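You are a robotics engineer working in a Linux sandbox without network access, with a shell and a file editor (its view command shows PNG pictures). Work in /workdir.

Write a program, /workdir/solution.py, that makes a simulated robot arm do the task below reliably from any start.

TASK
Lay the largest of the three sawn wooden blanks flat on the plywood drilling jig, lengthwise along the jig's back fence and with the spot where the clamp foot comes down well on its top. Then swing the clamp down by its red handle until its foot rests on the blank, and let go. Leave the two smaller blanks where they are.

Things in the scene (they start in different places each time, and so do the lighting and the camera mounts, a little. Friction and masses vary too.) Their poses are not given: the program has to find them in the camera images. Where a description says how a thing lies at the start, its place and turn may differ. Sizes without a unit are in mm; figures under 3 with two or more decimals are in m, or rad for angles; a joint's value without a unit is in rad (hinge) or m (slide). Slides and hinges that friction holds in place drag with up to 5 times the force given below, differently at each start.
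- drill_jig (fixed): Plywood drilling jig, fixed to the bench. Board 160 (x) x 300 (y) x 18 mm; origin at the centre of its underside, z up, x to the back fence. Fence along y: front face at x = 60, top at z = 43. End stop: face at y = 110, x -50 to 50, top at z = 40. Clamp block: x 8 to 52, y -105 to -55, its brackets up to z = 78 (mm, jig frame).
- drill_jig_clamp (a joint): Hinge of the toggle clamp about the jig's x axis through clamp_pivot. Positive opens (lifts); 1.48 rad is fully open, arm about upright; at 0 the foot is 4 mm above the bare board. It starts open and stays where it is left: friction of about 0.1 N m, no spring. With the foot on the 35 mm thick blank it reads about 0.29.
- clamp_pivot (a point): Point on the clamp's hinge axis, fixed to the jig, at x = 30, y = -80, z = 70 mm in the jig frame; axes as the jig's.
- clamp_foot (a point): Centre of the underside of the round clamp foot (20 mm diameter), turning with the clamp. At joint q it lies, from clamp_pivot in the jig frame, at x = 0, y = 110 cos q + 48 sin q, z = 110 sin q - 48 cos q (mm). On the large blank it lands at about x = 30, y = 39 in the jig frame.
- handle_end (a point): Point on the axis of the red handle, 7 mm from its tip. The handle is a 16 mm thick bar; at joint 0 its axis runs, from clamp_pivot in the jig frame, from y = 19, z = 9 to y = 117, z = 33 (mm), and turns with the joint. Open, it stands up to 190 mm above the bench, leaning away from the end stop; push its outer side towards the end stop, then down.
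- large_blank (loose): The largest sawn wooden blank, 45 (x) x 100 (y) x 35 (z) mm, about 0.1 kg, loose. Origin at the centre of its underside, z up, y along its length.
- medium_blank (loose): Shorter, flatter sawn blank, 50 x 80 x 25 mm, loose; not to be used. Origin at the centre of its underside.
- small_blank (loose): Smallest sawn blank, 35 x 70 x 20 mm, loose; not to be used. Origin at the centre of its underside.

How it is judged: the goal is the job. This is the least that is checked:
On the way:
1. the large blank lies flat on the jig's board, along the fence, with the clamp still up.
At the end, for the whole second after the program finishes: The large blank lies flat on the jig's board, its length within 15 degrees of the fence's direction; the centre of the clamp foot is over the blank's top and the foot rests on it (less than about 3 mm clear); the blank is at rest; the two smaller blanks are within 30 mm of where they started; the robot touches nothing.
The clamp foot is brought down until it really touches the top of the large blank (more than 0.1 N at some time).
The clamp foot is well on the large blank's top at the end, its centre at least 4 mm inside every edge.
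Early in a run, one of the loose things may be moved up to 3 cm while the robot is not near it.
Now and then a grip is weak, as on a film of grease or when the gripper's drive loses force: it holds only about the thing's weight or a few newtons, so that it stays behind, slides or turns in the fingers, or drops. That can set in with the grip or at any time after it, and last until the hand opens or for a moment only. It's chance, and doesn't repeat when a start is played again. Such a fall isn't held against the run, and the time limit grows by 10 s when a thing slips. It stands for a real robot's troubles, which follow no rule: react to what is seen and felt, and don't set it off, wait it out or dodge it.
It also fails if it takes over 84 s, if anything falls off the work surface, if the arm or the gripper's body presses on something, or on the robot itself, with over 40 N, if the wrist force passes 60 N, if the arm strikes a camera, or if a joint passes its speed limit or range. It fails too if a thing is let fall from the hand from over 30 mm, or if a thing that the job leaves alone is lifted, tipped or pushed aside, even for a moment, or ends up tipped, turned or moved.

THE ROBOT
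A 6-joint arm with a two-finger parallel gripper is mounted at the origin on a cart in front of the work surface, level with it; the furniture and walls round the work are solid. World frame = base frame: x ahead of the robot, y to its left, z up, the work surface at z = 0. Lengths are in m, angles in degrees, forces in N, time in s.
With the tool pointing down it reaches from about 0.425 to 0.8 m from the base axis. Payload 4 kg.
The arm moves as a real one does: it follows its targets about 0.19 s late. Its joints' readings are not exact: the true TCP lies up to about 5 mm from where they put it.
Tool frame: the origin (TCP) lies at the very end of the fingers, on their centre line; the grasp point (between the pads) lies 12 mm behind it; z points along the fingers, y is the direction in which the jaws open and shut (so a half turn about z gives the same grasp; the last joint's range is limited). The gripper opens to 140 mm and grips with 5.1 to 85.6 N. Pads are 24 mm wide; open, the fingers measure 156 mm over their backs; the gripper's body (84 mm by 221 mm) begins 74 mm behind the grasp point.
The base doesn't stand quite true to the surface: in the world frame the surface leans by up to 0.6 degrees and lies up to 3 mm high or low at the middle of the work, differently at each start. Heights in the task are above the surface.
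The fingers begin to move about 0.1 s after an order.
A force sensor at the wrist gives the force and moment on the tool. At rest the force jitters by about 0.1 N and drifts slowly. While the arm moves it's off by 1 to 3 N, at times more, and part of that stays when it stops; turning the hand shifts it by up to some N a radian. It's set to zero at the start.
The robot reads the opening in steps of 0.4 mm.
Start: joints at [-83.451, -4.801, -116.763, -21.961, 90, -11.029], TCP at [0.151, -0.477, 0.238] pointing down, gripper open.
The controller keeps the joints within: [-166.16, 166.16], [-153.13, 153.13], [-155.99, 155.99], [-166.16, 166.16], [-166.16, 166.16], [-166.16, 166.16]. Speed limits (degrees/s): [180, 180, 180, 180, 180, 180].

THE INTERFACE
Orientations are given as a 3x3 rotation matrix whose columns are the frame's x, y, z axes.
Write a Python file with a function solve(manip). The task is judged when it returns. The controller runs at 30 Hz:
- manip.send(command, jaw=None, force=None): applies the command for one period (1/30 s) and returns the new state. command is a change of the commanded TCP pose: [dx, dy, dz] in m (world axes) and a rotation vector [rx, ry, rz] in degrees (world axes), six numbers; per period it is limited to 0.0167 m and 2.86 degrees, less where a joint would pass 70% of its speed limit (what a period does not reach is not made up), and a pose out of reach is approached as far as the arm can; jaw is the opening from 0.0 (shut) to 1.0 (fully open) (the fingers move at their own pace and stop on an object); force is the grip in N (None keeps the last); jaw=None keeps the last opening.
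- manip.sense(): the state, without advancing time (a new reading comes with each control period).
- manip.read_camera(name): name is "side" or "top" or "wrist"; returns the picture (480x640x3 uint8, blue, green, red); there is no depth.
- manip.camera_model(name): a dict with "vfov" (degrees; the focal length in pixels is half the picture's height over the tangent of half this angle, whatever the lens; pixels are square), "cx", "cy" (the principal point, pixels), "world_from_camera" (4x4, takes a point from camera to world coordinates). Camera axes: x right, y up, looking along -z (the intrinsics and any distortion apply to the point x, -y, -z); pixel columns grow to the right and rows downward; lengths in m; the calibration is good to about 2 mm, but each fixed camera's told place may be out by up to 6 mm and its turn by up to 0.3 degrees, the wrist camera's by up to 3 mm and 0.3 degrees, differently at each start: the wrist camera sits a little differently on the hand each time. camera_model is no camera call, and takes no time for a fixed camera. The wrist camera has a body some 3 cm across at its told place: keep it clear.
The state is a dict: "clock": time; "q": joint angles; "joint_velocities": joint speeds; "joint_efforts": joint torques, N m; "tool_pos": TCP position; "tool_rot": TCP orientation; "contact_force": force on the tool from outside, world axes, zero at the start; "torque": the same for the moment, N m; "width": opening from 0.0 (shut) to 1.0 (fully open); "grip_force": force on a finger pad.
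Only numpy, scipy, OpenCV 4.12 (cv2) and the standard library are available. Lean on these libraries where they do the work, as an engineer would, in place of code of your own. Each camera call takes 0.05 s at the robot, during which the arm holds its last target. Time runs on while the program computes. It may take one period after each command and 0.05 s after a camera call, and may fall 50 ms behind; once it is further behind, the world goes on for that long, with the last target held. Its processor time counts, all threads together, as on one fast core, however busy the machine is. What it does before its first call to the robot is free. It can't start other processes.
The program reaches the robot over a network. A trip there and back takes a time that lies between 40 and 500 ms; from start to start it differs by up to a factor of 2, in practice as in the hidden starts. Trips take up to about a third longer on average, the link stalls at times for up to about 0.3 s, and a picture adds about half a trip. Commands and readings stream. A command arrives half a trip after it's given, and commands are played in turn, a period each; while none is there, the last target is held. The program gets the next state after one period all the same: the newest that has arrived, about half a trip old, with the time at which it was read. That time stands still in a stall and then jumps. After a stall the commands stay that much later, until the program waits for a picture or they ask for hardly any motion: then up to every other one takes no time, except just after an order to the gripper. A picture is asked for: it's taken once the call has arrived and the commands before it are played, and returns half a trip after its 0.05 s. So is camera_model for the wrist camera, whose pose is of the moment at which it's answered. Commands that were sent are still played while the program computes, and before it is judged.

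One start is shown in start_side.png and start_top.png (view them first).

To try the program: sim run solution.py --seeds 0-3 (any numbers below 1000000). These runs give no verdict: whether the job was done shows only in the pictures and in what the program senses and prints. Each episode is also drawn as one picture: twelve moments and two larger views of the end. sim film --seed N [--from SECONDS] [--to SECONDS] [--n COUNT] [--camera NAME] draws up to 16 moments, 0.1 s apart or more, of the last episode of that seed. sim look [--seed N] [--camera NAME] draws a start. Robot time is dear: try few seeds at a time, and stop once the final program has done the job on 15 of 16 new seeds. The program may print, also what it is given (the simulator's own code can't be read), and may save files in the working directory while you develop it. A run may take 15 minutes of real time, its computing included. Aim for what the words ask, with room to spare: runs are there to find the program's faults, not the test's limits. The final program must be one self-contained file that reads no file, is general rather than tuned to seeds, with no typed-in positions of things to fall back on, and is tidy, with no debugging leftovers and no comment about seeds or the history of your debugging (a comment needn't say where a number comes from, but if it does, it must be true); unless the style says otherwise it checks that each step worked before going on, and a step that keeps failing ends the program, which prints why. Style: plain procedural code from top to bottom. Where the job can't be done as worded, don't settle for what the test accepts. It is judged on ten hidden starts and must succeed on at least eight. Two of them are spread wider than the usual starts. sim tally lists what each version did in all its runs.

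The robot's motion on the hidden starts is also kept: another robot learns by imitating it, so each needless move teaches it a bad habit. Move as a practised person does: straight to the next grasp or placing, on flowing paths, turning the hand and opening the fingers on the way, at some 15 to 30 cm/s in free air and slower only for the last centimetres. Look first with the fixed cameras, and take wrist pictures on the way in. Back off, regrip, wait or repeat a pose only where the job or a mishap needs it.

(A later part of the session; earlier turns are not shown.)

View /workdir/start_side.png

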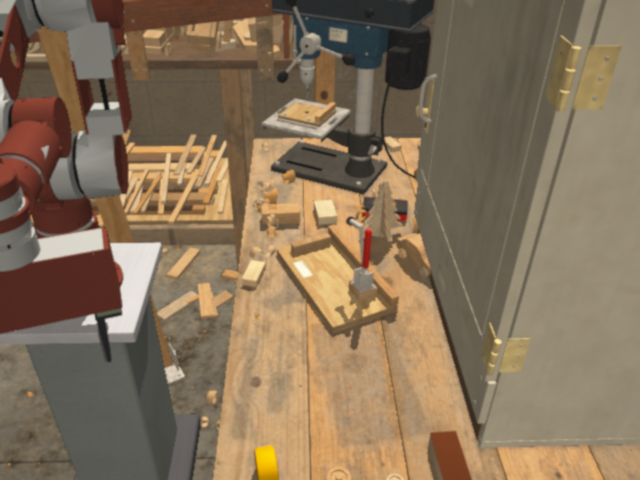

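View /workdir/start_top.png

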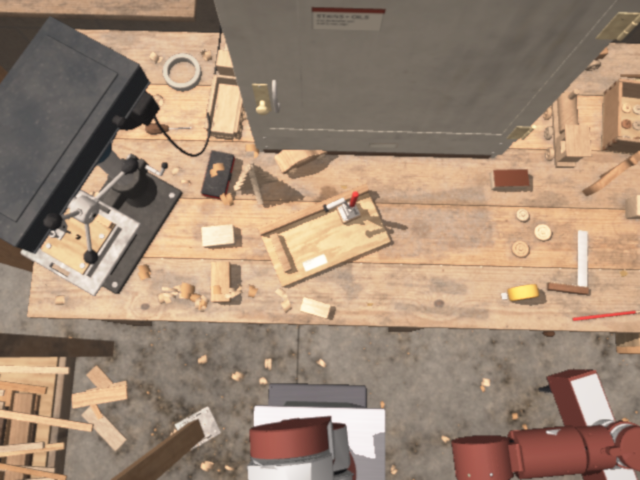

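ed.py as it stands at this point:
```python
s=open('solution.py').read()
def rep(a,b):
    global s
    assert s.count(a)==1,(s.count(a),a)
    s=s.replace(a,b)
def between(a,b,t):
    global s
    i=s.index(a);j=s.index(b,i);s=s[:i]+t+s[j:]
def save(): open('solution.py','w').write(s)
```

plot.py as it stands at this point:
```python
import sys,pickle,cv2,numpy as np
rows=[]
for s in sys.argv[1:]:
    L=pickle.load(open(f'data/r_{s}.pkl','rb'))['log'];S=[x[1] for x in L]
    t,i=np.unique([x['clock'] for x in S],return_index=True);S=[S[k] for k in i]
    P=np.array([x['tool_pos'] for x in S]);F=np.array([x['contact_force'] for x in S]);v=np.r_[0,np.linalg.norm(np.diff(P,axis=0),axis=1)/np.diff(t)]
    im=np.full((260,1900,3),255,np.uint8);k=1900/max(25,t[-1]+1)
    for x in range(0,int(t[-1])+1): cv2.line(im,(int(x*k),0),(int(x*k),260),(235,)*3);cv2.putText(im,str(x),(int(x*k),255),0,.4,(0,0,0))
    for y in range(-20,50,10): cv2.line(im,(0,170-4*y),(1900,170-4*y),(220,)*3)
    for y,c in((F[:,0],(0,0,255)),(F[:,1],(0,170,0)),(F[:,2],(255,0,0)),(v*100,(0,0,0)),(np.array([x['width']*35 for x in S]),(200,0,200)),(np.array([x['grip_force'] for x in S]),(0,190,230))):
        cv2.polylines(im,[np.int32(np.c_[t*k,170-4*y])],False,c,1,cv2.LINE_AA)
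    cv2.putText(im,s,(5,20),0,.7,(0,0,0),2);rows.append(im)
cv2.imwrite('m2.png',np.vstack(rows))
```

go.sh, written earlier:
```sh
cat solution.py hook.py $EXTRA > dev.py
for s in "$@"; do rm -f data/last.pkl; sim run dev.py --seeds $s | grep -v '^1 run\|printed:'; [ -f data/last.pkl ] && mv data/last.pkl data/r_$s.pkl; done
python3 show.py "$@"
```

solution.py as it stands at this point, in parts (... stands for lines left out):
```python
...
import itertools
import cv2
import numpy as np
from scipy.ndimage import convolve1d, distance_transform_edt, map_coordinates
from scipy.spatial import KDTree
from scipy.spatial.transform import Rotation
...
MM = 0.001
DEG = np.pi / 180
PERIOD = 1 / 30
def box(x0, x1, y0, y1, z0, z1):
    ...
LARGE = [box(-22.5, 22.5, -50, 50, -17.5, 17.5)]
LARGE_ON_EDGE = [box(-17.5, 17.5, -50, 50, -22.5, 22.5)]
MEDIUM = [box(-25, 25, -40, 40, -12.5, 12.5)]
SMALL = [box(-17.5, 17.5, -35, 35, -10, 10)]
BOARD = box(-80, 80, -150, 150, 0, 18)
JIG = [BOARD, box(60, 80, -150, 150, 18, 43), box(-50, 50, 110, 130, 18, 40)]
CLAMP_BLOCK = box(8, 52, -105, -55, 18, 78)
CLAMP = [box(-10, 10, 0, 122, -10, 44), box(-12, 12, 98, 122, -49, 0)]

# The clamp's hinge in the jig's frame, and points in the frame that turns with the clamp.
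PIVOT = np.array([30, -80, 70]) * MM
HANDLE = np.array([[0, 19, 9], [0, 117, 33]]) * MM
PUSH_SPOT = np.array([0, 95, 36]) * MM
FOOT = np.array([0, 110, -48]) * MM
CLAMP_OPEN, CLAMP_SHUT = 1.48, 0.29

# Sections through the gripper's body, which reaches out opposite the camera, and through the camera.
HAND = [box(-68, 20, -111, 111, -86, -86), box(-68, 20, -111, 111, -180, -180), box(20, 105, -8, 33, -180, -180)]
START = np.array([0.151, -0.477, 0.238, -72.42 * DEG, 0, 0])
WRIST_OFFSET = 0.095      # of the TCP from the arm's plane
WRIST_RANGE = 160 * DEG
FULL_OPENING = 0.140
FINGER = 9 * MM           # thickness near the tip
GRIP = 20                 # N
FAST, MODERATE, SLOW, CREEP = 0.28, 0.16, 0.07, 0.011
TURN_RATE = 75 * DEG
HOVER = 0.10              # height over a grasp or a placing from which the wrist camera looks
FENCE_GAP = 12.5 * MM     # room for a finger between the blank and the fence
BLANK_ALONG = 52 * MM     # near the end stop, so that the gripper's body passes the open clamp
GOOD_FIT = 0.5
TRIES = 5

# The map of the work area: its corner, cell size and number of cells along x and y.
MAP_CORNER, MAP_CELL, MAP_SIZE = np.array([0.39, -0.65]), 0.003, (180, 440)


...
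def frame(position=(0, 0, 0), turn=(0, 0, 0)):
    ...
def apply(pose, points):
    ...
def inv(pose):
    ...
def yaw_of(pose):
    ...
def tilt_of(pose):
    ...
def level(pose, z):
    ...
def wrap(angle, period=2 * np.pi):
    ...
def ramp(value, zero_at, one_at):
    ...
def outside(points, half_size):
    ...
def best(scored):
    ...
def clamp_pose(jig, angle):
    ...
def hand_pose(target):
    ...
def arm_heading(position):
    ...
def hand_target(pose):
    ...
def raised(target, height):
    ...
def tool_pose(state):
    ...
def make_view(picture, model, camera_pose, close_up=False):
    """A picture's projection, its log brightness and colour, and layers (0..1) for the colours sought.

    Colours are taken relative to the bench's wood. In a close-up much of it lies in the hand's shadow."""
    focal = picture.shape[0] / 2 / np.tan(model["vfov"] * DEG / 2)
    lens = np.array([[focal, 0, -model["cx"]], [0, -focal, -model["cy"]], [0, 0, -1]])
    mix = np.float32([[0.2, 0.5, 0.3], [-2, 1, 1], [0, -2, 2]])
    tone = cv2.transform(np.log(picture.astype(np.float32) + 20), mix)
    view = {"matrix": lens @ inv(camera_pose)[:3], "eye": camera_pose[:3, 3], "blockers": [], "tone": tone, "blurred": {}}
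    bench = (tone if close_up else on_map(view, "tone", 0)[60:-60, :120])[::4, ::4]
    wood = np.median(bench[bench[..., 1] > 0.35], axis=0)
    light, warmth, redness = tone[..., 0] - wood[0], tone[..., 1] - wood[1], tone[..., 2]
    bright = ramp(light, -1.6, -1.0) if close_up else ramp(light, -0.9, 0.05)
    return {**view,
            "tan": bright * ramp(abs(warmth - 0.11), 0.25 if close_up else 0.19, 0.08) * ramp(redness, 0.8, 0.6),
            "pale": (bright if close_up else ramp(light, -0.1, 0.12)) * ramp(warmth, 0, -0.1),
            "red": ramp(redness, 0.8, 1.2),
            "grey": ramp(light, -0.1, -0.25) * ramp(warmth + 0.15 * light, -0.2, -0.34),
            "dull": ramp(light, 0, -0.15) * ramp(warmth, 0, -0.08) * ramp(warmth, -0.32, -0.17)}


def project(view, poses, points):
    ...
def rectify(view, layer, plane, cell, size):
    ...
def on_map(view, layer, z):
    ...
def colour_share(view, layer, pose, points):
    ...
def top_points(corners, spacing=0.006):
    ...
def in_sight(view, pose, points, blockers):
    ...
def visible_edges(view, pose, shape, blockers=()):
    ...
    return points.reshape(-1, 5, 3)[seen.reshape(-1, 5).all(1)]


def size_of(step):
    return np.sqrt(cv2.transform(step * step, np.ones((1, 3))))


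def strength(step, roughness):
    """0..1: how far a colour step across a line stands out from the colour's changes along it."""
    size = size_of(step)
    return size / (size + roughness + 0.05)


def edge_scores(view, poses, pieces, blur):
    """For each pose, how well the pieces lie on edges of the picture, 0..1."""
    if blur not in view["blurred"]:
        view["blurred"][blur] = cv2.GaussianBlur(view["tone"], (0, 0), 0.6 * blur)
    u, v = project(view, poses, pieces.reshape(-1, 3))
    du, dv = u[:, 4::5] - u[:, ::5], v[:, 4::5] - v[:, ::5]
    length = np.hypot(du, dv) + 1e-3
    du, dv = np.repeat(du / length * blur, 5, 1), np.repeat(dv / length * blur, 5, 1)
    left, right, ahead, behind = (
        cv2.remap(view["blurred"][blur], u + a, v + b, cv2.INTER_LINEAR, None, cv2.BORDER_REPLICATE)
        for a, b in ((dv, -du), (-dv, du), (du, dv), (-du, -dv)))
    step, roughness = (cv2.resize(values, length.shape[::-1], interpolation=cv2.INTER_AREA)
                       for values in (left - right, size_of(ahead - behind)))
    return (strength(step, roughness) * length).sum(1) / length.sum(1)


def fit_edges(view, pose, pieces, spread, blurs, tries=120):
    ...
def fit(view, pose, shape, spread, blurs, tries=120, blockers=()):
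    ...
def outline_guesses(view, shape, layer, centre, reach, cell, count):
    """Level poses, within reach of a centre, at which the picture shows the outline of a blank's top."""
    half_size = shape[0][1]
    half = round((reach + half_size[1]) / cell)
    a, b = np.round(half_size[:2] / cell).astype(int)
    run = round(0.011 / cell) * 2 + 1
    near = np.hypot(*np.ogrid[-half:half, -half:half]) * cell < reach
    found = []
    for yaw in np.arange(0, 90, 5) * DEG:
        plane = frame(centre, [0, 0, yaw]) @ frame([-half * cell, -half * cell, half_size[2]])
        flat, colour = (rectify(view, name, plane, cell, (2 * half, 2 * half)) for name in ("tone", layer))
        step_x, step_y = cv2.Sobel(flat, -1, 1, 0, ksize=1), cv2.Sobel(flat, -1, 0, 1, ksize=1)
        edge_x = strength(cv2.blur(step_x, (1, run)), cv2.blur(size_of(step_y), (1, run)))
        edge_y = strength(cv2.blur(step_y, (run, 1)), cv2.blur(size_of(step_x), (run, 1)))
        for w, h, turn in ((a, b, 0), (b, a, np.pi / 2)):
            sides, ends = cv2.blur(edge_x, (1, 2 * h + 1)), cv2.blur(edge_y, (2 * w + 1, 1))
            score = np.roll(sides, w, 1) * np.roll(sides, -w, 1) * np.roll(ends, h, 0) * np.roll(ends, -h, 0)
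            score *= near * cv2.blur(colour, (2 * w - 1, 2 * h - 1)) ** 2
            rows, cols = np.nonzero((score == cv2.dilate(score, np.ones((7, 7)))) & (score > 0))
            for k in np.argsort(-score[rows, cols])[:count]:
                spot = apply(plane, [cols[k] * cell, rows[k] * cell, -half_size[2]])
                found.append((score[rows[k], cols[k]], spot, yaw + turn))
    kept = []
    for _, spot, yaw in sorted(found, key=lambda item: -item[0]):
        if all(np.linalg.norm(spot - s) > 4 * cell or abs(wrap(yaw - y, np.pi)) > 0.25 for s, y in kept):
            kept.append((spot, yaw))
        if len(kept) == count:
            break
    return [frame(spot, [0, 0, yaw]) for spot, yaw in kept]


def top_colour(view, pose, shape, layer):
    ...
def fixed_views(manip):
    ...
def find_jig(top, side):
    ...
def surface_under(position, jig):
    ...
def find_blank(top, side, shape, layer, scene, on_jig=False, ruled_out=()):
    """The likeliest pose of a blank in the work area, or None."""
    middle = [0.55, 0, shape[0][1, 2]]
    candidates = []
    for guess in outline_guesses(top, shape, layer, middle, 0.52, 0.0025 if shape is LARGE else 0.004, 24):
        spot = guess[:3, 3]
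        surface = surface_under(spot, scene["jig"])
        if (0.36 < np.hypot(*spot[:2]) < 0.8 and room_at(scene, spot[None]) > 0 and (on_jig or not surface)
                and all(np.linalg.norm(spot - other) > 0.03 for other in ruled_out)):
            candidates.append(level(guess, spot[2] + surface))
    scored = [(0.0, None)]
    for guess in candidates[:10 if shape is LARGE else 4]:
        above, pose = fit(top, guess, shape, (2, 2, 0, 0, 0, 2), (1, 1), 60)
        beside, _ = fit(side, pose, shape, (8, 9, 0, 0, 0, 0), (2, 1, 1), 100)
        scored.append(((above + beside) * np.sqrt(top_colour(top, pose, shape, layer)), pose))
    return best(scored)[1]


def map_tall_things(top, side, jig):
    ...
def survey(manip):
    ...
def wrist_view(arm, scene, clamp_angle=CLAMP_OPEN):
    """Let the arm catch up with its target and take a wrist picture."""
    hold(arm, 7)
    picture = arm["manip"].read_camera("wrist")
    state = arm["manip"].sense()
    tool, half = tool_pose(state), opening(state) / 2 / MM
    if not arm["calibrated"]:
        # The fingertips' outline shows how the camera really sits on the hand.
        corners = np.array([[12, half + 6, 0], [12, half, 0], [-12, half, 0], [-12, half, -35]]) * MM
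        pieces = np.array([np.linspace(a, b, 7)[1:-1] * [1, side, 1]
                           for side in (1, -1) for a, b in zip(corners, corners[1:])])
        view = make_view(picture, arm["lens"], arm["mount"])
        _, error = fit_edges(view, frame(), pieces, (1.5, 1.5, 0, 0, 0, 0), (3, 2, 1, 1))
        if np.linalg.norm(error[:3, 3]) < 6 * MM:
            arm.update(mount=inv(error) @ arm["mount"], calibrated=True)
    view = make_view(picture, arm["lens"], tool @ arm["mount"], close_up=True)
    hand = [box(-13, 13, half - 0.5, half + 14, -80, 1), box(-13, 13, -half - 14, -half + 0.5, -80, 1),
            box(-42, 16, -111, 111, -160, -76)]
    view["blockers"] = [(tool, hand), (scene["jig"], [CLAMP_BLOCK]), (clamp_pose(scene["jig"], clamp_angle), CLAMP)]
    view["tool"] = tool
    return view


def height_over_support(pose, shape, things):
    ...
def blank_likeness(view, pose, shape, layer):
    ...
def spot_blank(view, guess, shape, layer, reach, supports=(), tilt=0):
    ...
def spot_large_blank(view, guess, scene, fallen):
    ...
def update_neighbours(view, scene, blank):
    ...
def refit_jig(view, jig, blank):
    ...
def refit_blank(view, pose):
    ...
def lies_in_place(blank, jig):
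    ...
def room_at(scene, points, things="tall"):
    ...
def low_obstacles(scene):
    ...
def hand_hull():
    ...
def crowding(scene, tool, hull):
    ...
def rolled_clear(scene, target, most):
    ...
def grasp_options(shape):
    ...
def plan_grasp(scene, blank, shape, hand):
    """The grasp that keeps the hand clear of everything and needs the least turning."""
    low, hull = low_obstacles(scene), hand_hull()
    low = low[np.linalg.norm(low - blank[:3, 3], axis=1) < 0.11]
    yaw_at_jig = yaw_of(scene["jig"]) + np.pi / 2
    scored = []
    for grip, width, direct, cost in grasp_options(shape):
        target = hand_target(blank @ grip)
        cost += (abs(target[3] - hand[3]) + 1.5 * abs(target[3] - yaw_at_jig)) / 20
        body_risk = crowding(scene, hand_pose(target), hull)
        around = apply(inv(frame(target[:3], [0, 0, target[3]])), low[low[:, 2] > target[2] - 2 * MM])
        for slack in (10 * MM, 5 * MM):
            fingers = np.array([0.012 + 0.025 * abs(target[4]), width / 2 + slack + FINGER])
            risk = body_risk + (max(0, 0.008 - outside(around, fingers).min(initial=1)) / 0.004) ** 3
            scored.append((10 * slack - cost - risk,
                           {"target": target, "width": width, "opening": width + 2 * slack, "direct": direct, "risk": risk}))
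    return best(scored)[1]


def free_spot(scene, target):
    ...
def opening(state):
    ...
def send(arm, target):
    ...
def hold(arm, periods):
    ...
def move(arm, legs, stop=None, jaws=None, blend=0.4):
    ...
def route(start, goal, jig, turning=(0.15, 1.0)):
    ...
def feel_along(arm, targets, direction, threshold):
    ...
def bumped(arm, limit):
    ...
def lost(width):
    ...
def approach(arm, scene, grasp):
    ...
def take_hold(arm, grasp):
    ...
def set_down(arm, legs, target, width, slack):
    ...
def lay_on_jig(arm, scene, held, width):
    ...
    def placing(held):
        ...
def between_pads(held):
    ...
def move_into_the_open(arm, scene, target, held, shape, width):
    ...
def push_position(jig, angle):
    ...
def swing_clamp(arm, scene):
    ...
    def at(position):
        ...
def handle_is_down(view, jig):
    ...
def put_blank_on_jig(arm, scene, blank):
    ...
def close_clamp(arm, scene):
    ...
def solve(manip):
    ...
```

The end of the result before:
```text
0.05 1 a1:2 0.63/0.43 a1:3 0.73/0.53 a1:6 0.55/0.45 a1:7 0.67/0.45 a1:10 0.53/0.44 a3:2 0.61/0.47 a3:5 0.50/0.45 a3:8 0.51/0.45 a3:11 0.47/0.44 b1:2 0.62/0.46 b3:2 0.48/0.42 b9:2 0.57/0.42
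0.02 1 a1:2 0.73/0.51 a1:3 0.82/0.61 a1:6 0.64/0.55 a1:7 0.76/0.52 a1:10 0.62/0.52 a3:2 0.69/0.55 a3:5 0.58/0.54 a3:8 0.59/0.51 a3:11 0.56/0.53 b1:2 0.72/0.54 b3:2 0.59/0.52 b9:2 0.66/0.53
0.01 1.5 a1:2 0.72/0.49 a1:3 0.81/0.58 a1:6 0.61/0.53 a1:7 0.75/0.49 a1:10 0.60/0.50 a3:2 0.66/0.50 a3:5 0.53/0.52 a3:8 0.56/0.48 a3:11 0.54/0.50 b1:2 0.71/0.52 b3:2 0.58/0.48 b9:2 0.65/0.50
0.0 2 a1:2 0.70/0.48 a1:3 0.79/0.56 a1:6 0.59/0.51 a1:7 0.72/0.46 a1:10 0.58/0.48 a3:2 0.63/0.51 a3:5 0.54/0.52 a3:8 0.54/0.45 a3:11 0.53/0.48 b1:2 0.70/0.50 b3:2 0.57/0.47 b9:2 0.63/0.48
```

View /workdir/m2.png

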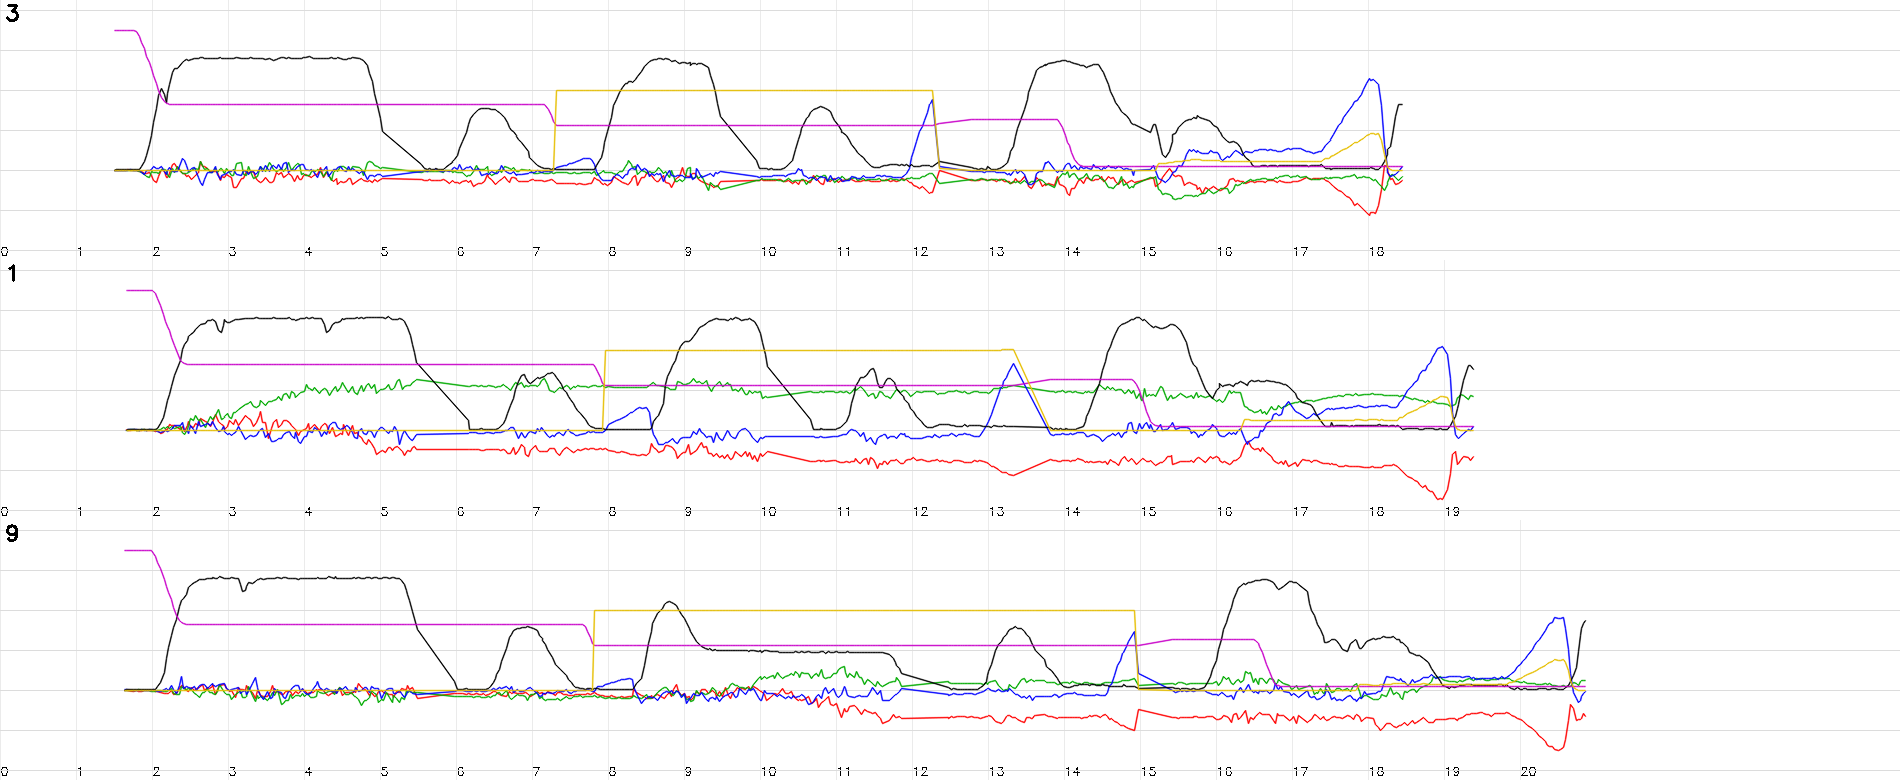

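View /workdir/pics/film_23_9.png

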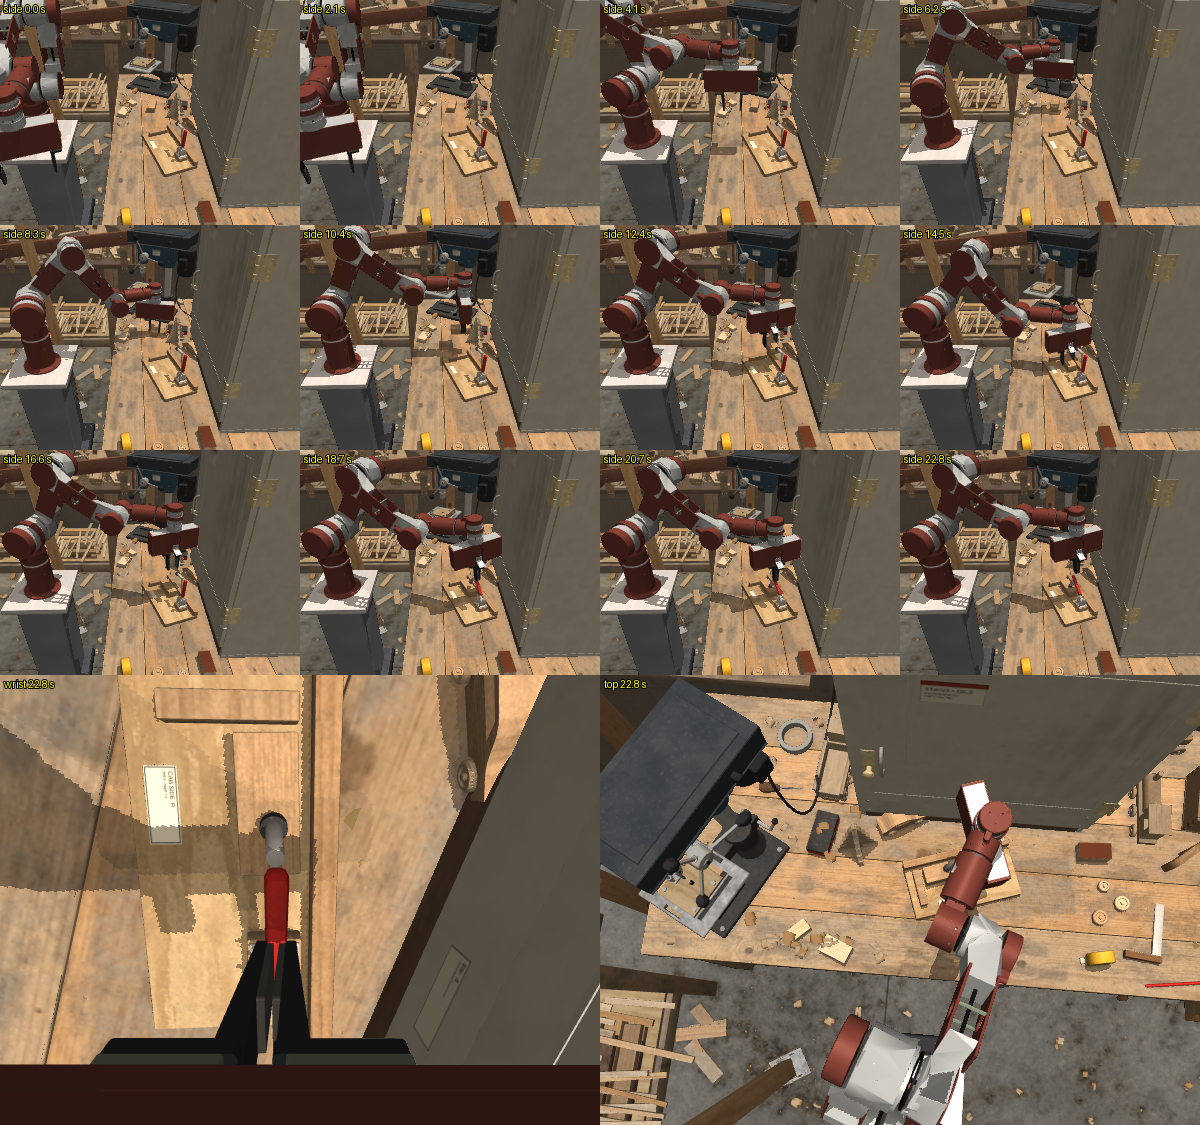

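```bash
cd /workdir; python3 - <<'E'
from ed import *
rep('def strength(step, roughness):','def strength(view, step, roughness):')
rep('size / (size + roughness + 0.05)','size / (size + (1.5 * roughness + 0.01 if view["close_up"] else roughness + 0.05))')
rep('(strength(step, roughness)','(strength(view, step, roughness)')
rep('edge_x = strength(','edge_x = strength(view, ');rep('edge_y = strength(','edge_y = strength(view, ')
rep(''' "blockers": [], "tone": tone, "blurred": {}}''',''' "close_up": close_up,
            "tone": tone, "blurred": {}, "blockers": []}''')
rep('GOOD_FIT = 0.5','GOOD_FIT = 0.55')
rep('hold(arm, 7)','hold(arm, 9)')
rep('[0, 95, 36]','[0, 95, 33.5]')
rep('''    return best(scored)[1]


def map_tall''','''    score, pose = best(scored)
    return pose if score > (1.0 if shape is LARGE else 0.5) else None


def map_tall''')
save()
E
bash go.sh 0 2 7; python3 plot.py 0 2 7
```

View /workdir/m.png

View /workdir/m2.png

```text
seed 0: ran (28.8 s, 1.57 s of it while the program computed)
  peaks (forces smoothed over 0.04 s; joint_speed as a share of its limit): {'wrist_N': 40.23, 'joint_speed': 0.38}
      1.7 survey jig (492.4 -49.9 0.0 yaw -7.6 tilt 0.0) blank (496.0 358.7 17.5 yaw 54.8 tilt 0.0) others ['(496.5 184.7 12.5 yaw 149.2 tilt 0.0)', '(605.6 203.5 10.0 yaw 173.2 tilt 0.0)']
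      1.7 plan_grasp off [ 0.  0. -4.] yaw 55 lean -15 open 120 direct False risk 0.00
      6.2 fit_edges calib 0.44 (-1.2 0.8 0.0 yaw 0.0 tilt 0.0)
      6.4 spot_blank tan 0.74 (490.9 341.3 15.6 yaw 54.9 tilt 0.0)
      6.4 plan_grasp off [ 0.  0. -4.] yaw 55 lean -15 open 120 direct False risk 0.00
    The large blank cannot go onto the jig as it lies; moving it into the open first.
     11.1 feel_along True after 8.0 mm (cmd 13.2)
     11.3 plan_grasp off [ 0.  0. -5.] yaw 145 lean 8 open 65 direct True risk 0.00
     14.1 spot_blank tan 0.63 (449.2 312.7 17.3 yaw 54.7 tilt 0.0)
     14.1 spot_blank pale 0.00 (488.9 182.9 10.5 yaw 145.8 tilt 0.0)
     14.1 plan_grasp off [ 0. -0. -5.] yaw 145 lean 8 open 65 direct True risk 0.00
     18.4 refit_blank 0.84 rel (0.1 -4.1 19.8 yaw -0.1 tilt 22.7)
     18.5 refit_jig (483.6 -50.0 0.6 yaw -7.6 tilt 0.0) 0.76
     20.5 feel_along True after 1.3 mm (cmd 8.1)
     21.2 refit_blank 0.84 rel (0.6 4.9 -0.3 yaw -0.1 tilt 0.0)
     21.2 lies_in_place True (25.8 57.0 35.2 yaw -0.1 tilt 0.0)
     26.0 feel_along True after 7.4 mm (cmd 14.6)
     27.4 lies_in_place True (34.8 58.1 35.2 yaw -0.3 tilt 0.0)
    Done: the large blank is clamped along the fence.
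seed 0 drawn, picture: /workdir/pics/film_24_0.png
seed 2: ran (28.72 s, 1.47 s of it while the program computed)
  peaks (forces smoothed over 0.04 s; joint_speed as a share of its limit): {'wrist_N': 30.05, 'joint_speed': 0.39}
      1.6 survey jig (587.4 -122.7 0.0 yaw -4.9 tilt 0.0) blank (550.8 309.4 17.5 yaw 38.0 tilt 0.0) others ['(593.8 196.7 12.5 yaw 145.8 tilt 0.0)', '(433.5 156.9 10.0 yaw -2.9 tilt 0.0)']
      1.6 plan_grasp off [ 0.  0. -4.] yaw 38 lean -15 open 120 direct False risk 0.00
      6.0 fit_edges calib 0.71 (-0.6 0.8 0.0 yaw 0.0 tilt 0.0)
      6.2 spot_blank tan 0.75 (556.1 318.7 13.8 yaw 38.0 tilt 0.0)
      6.2 spot_blank pale 0.00 (593.9 192.0 9.0 yaw 149.1 tilt 0.0)
      6.2 plan_grasp off [ 0.  0. -4.] yaw 38 lean -15 open 120 direct False risk 0.00
    The large blank cannot go onto the jig as it lies; moving it into the open first.
     11.2 feel_along True after 9.9 mm (cmd 15.8)
     11.5 plan_grasp off [ 0.  0. -5.] yaw 128 lean 8 open 65 direct True risk 0.00
     14.2 spot_blank tan 0.73 (515.2 273.2 12.4 yaw 37.5 tilt 0.0)
     14.2 spot_blank pale 0.64 (585.5 193.3 9.9 yaw 145.4 tilt 0.0)
     14.2 plan_grasp off [ 0.  0. -5.] yaw 128 lean 8 open 65 direct True risk 0.00
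     18.7 refit_blank 0.83 rel (-0.8 0.6 2.6 yaw -0.4 tilt 0.0)
     18.8 refit_jig (578.1 -123.9 -6.6 yaw -5.4 tilt 0.0) 0.78
     21.0 feel_along True after 2.1 mm (cmd 9.5)
     21.8 refit_blank 0.79 rel (0.3 -0.5 0.4 yaw -0.3 tilt 0.0)
     21.8 lies_in_place True (25.5 51.4 35.9 yaw -0.3 tilt 0.0)
     26.1 feel_along True after 4.5 mm (cmd 10.6)
     27.3 lies_in_place True (27.2 53.9 35.9 yaw -0.3 tilt 0.0)
    Done: the large blank is clamped along the fence.
seed 2 drawn, picture: /workdir/pics/film_25_2.png
seed 7: ran (29.03 s, 1.43 s of it while the program computed)
  peaks (forces smoothed over 0.04 s; joint_speed as a share of its limit): {'wrist_N': 20.91, 'joint_speed': 0.44}
      1.9 survey jig (456.8 -216.1 0.0 yaw 0.2 tilt 0.0) blank (620.5 117.2 17.5 yaw 21.7 tilt 0.0) others ['(477.3 287.9 12.5 yaw 160.2 tilt 0.0)', '(406.7 175.4 10.0 yaw -3.9 tilt 0.0)']
      1.9 plan_grasp off [ 0. -0. -4.] yaw 22 lean -15 open 120 direct False risk 0.01
      5.9 fit_edges calib 0.51 (0.4 -0.4 0.0 yaw 0.0 tilt 0.0)
      6.0 spot_blank tan 0.76 (601.8 108.1 16.9 yaw 20.9 tilt 0.0)
      6.0 plan_grasp off [ 0. -0. -4.] yaw 21 lean -15 open 120 direct False risk 0.00
    The large blank cannot go onto the jig as it lies; moving it into the open first.
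     10.8 feel_along True after 6.9 mm (cmd 13.6)
     11.1 plan_grasp off [ 0.  0. -5.] yaw 111 lean 8 open 65 direct True risk 0.00
     13.9 spot_blank tan 0.55 (547.9 92.4 14.8 yaw 21.4 tilt 0.0)
     13.9 plan_grasp off [ 0.  0. -5.] yaw 111 lean 8 open 65 direct True risk 0.00
     18.1 refit_blank 0.74 rel (-0.1 0.2 -1.2 yaw -0.2 tilt 0.0)
     18.3 refit_jig (451.2 -217.2 -2.0 yaw -0.6 tilt 0.0) 0.74
     20.8 feel_along True after 8.2 mm (cmd 14.3)
     21.7 refit_blank 0.73 rel (0.5 -0.6 -0.8 yaw -0.4 tilt 0.0)
     21.7 lies_in_place True (25.6 51.6 34.7 yaw -0.4 tilt 0.0)
     26.2 feel_along True after 6.8 mm (cmd 13.9)
     27.6 lies_in_place True (27.0 55.8 34.7 yaw 1.5 tilt 0.0)
    Done: the large blank is clamped along the fence.
seed 7 drawn, picture: /workdir/pics/film_26_7.png
```

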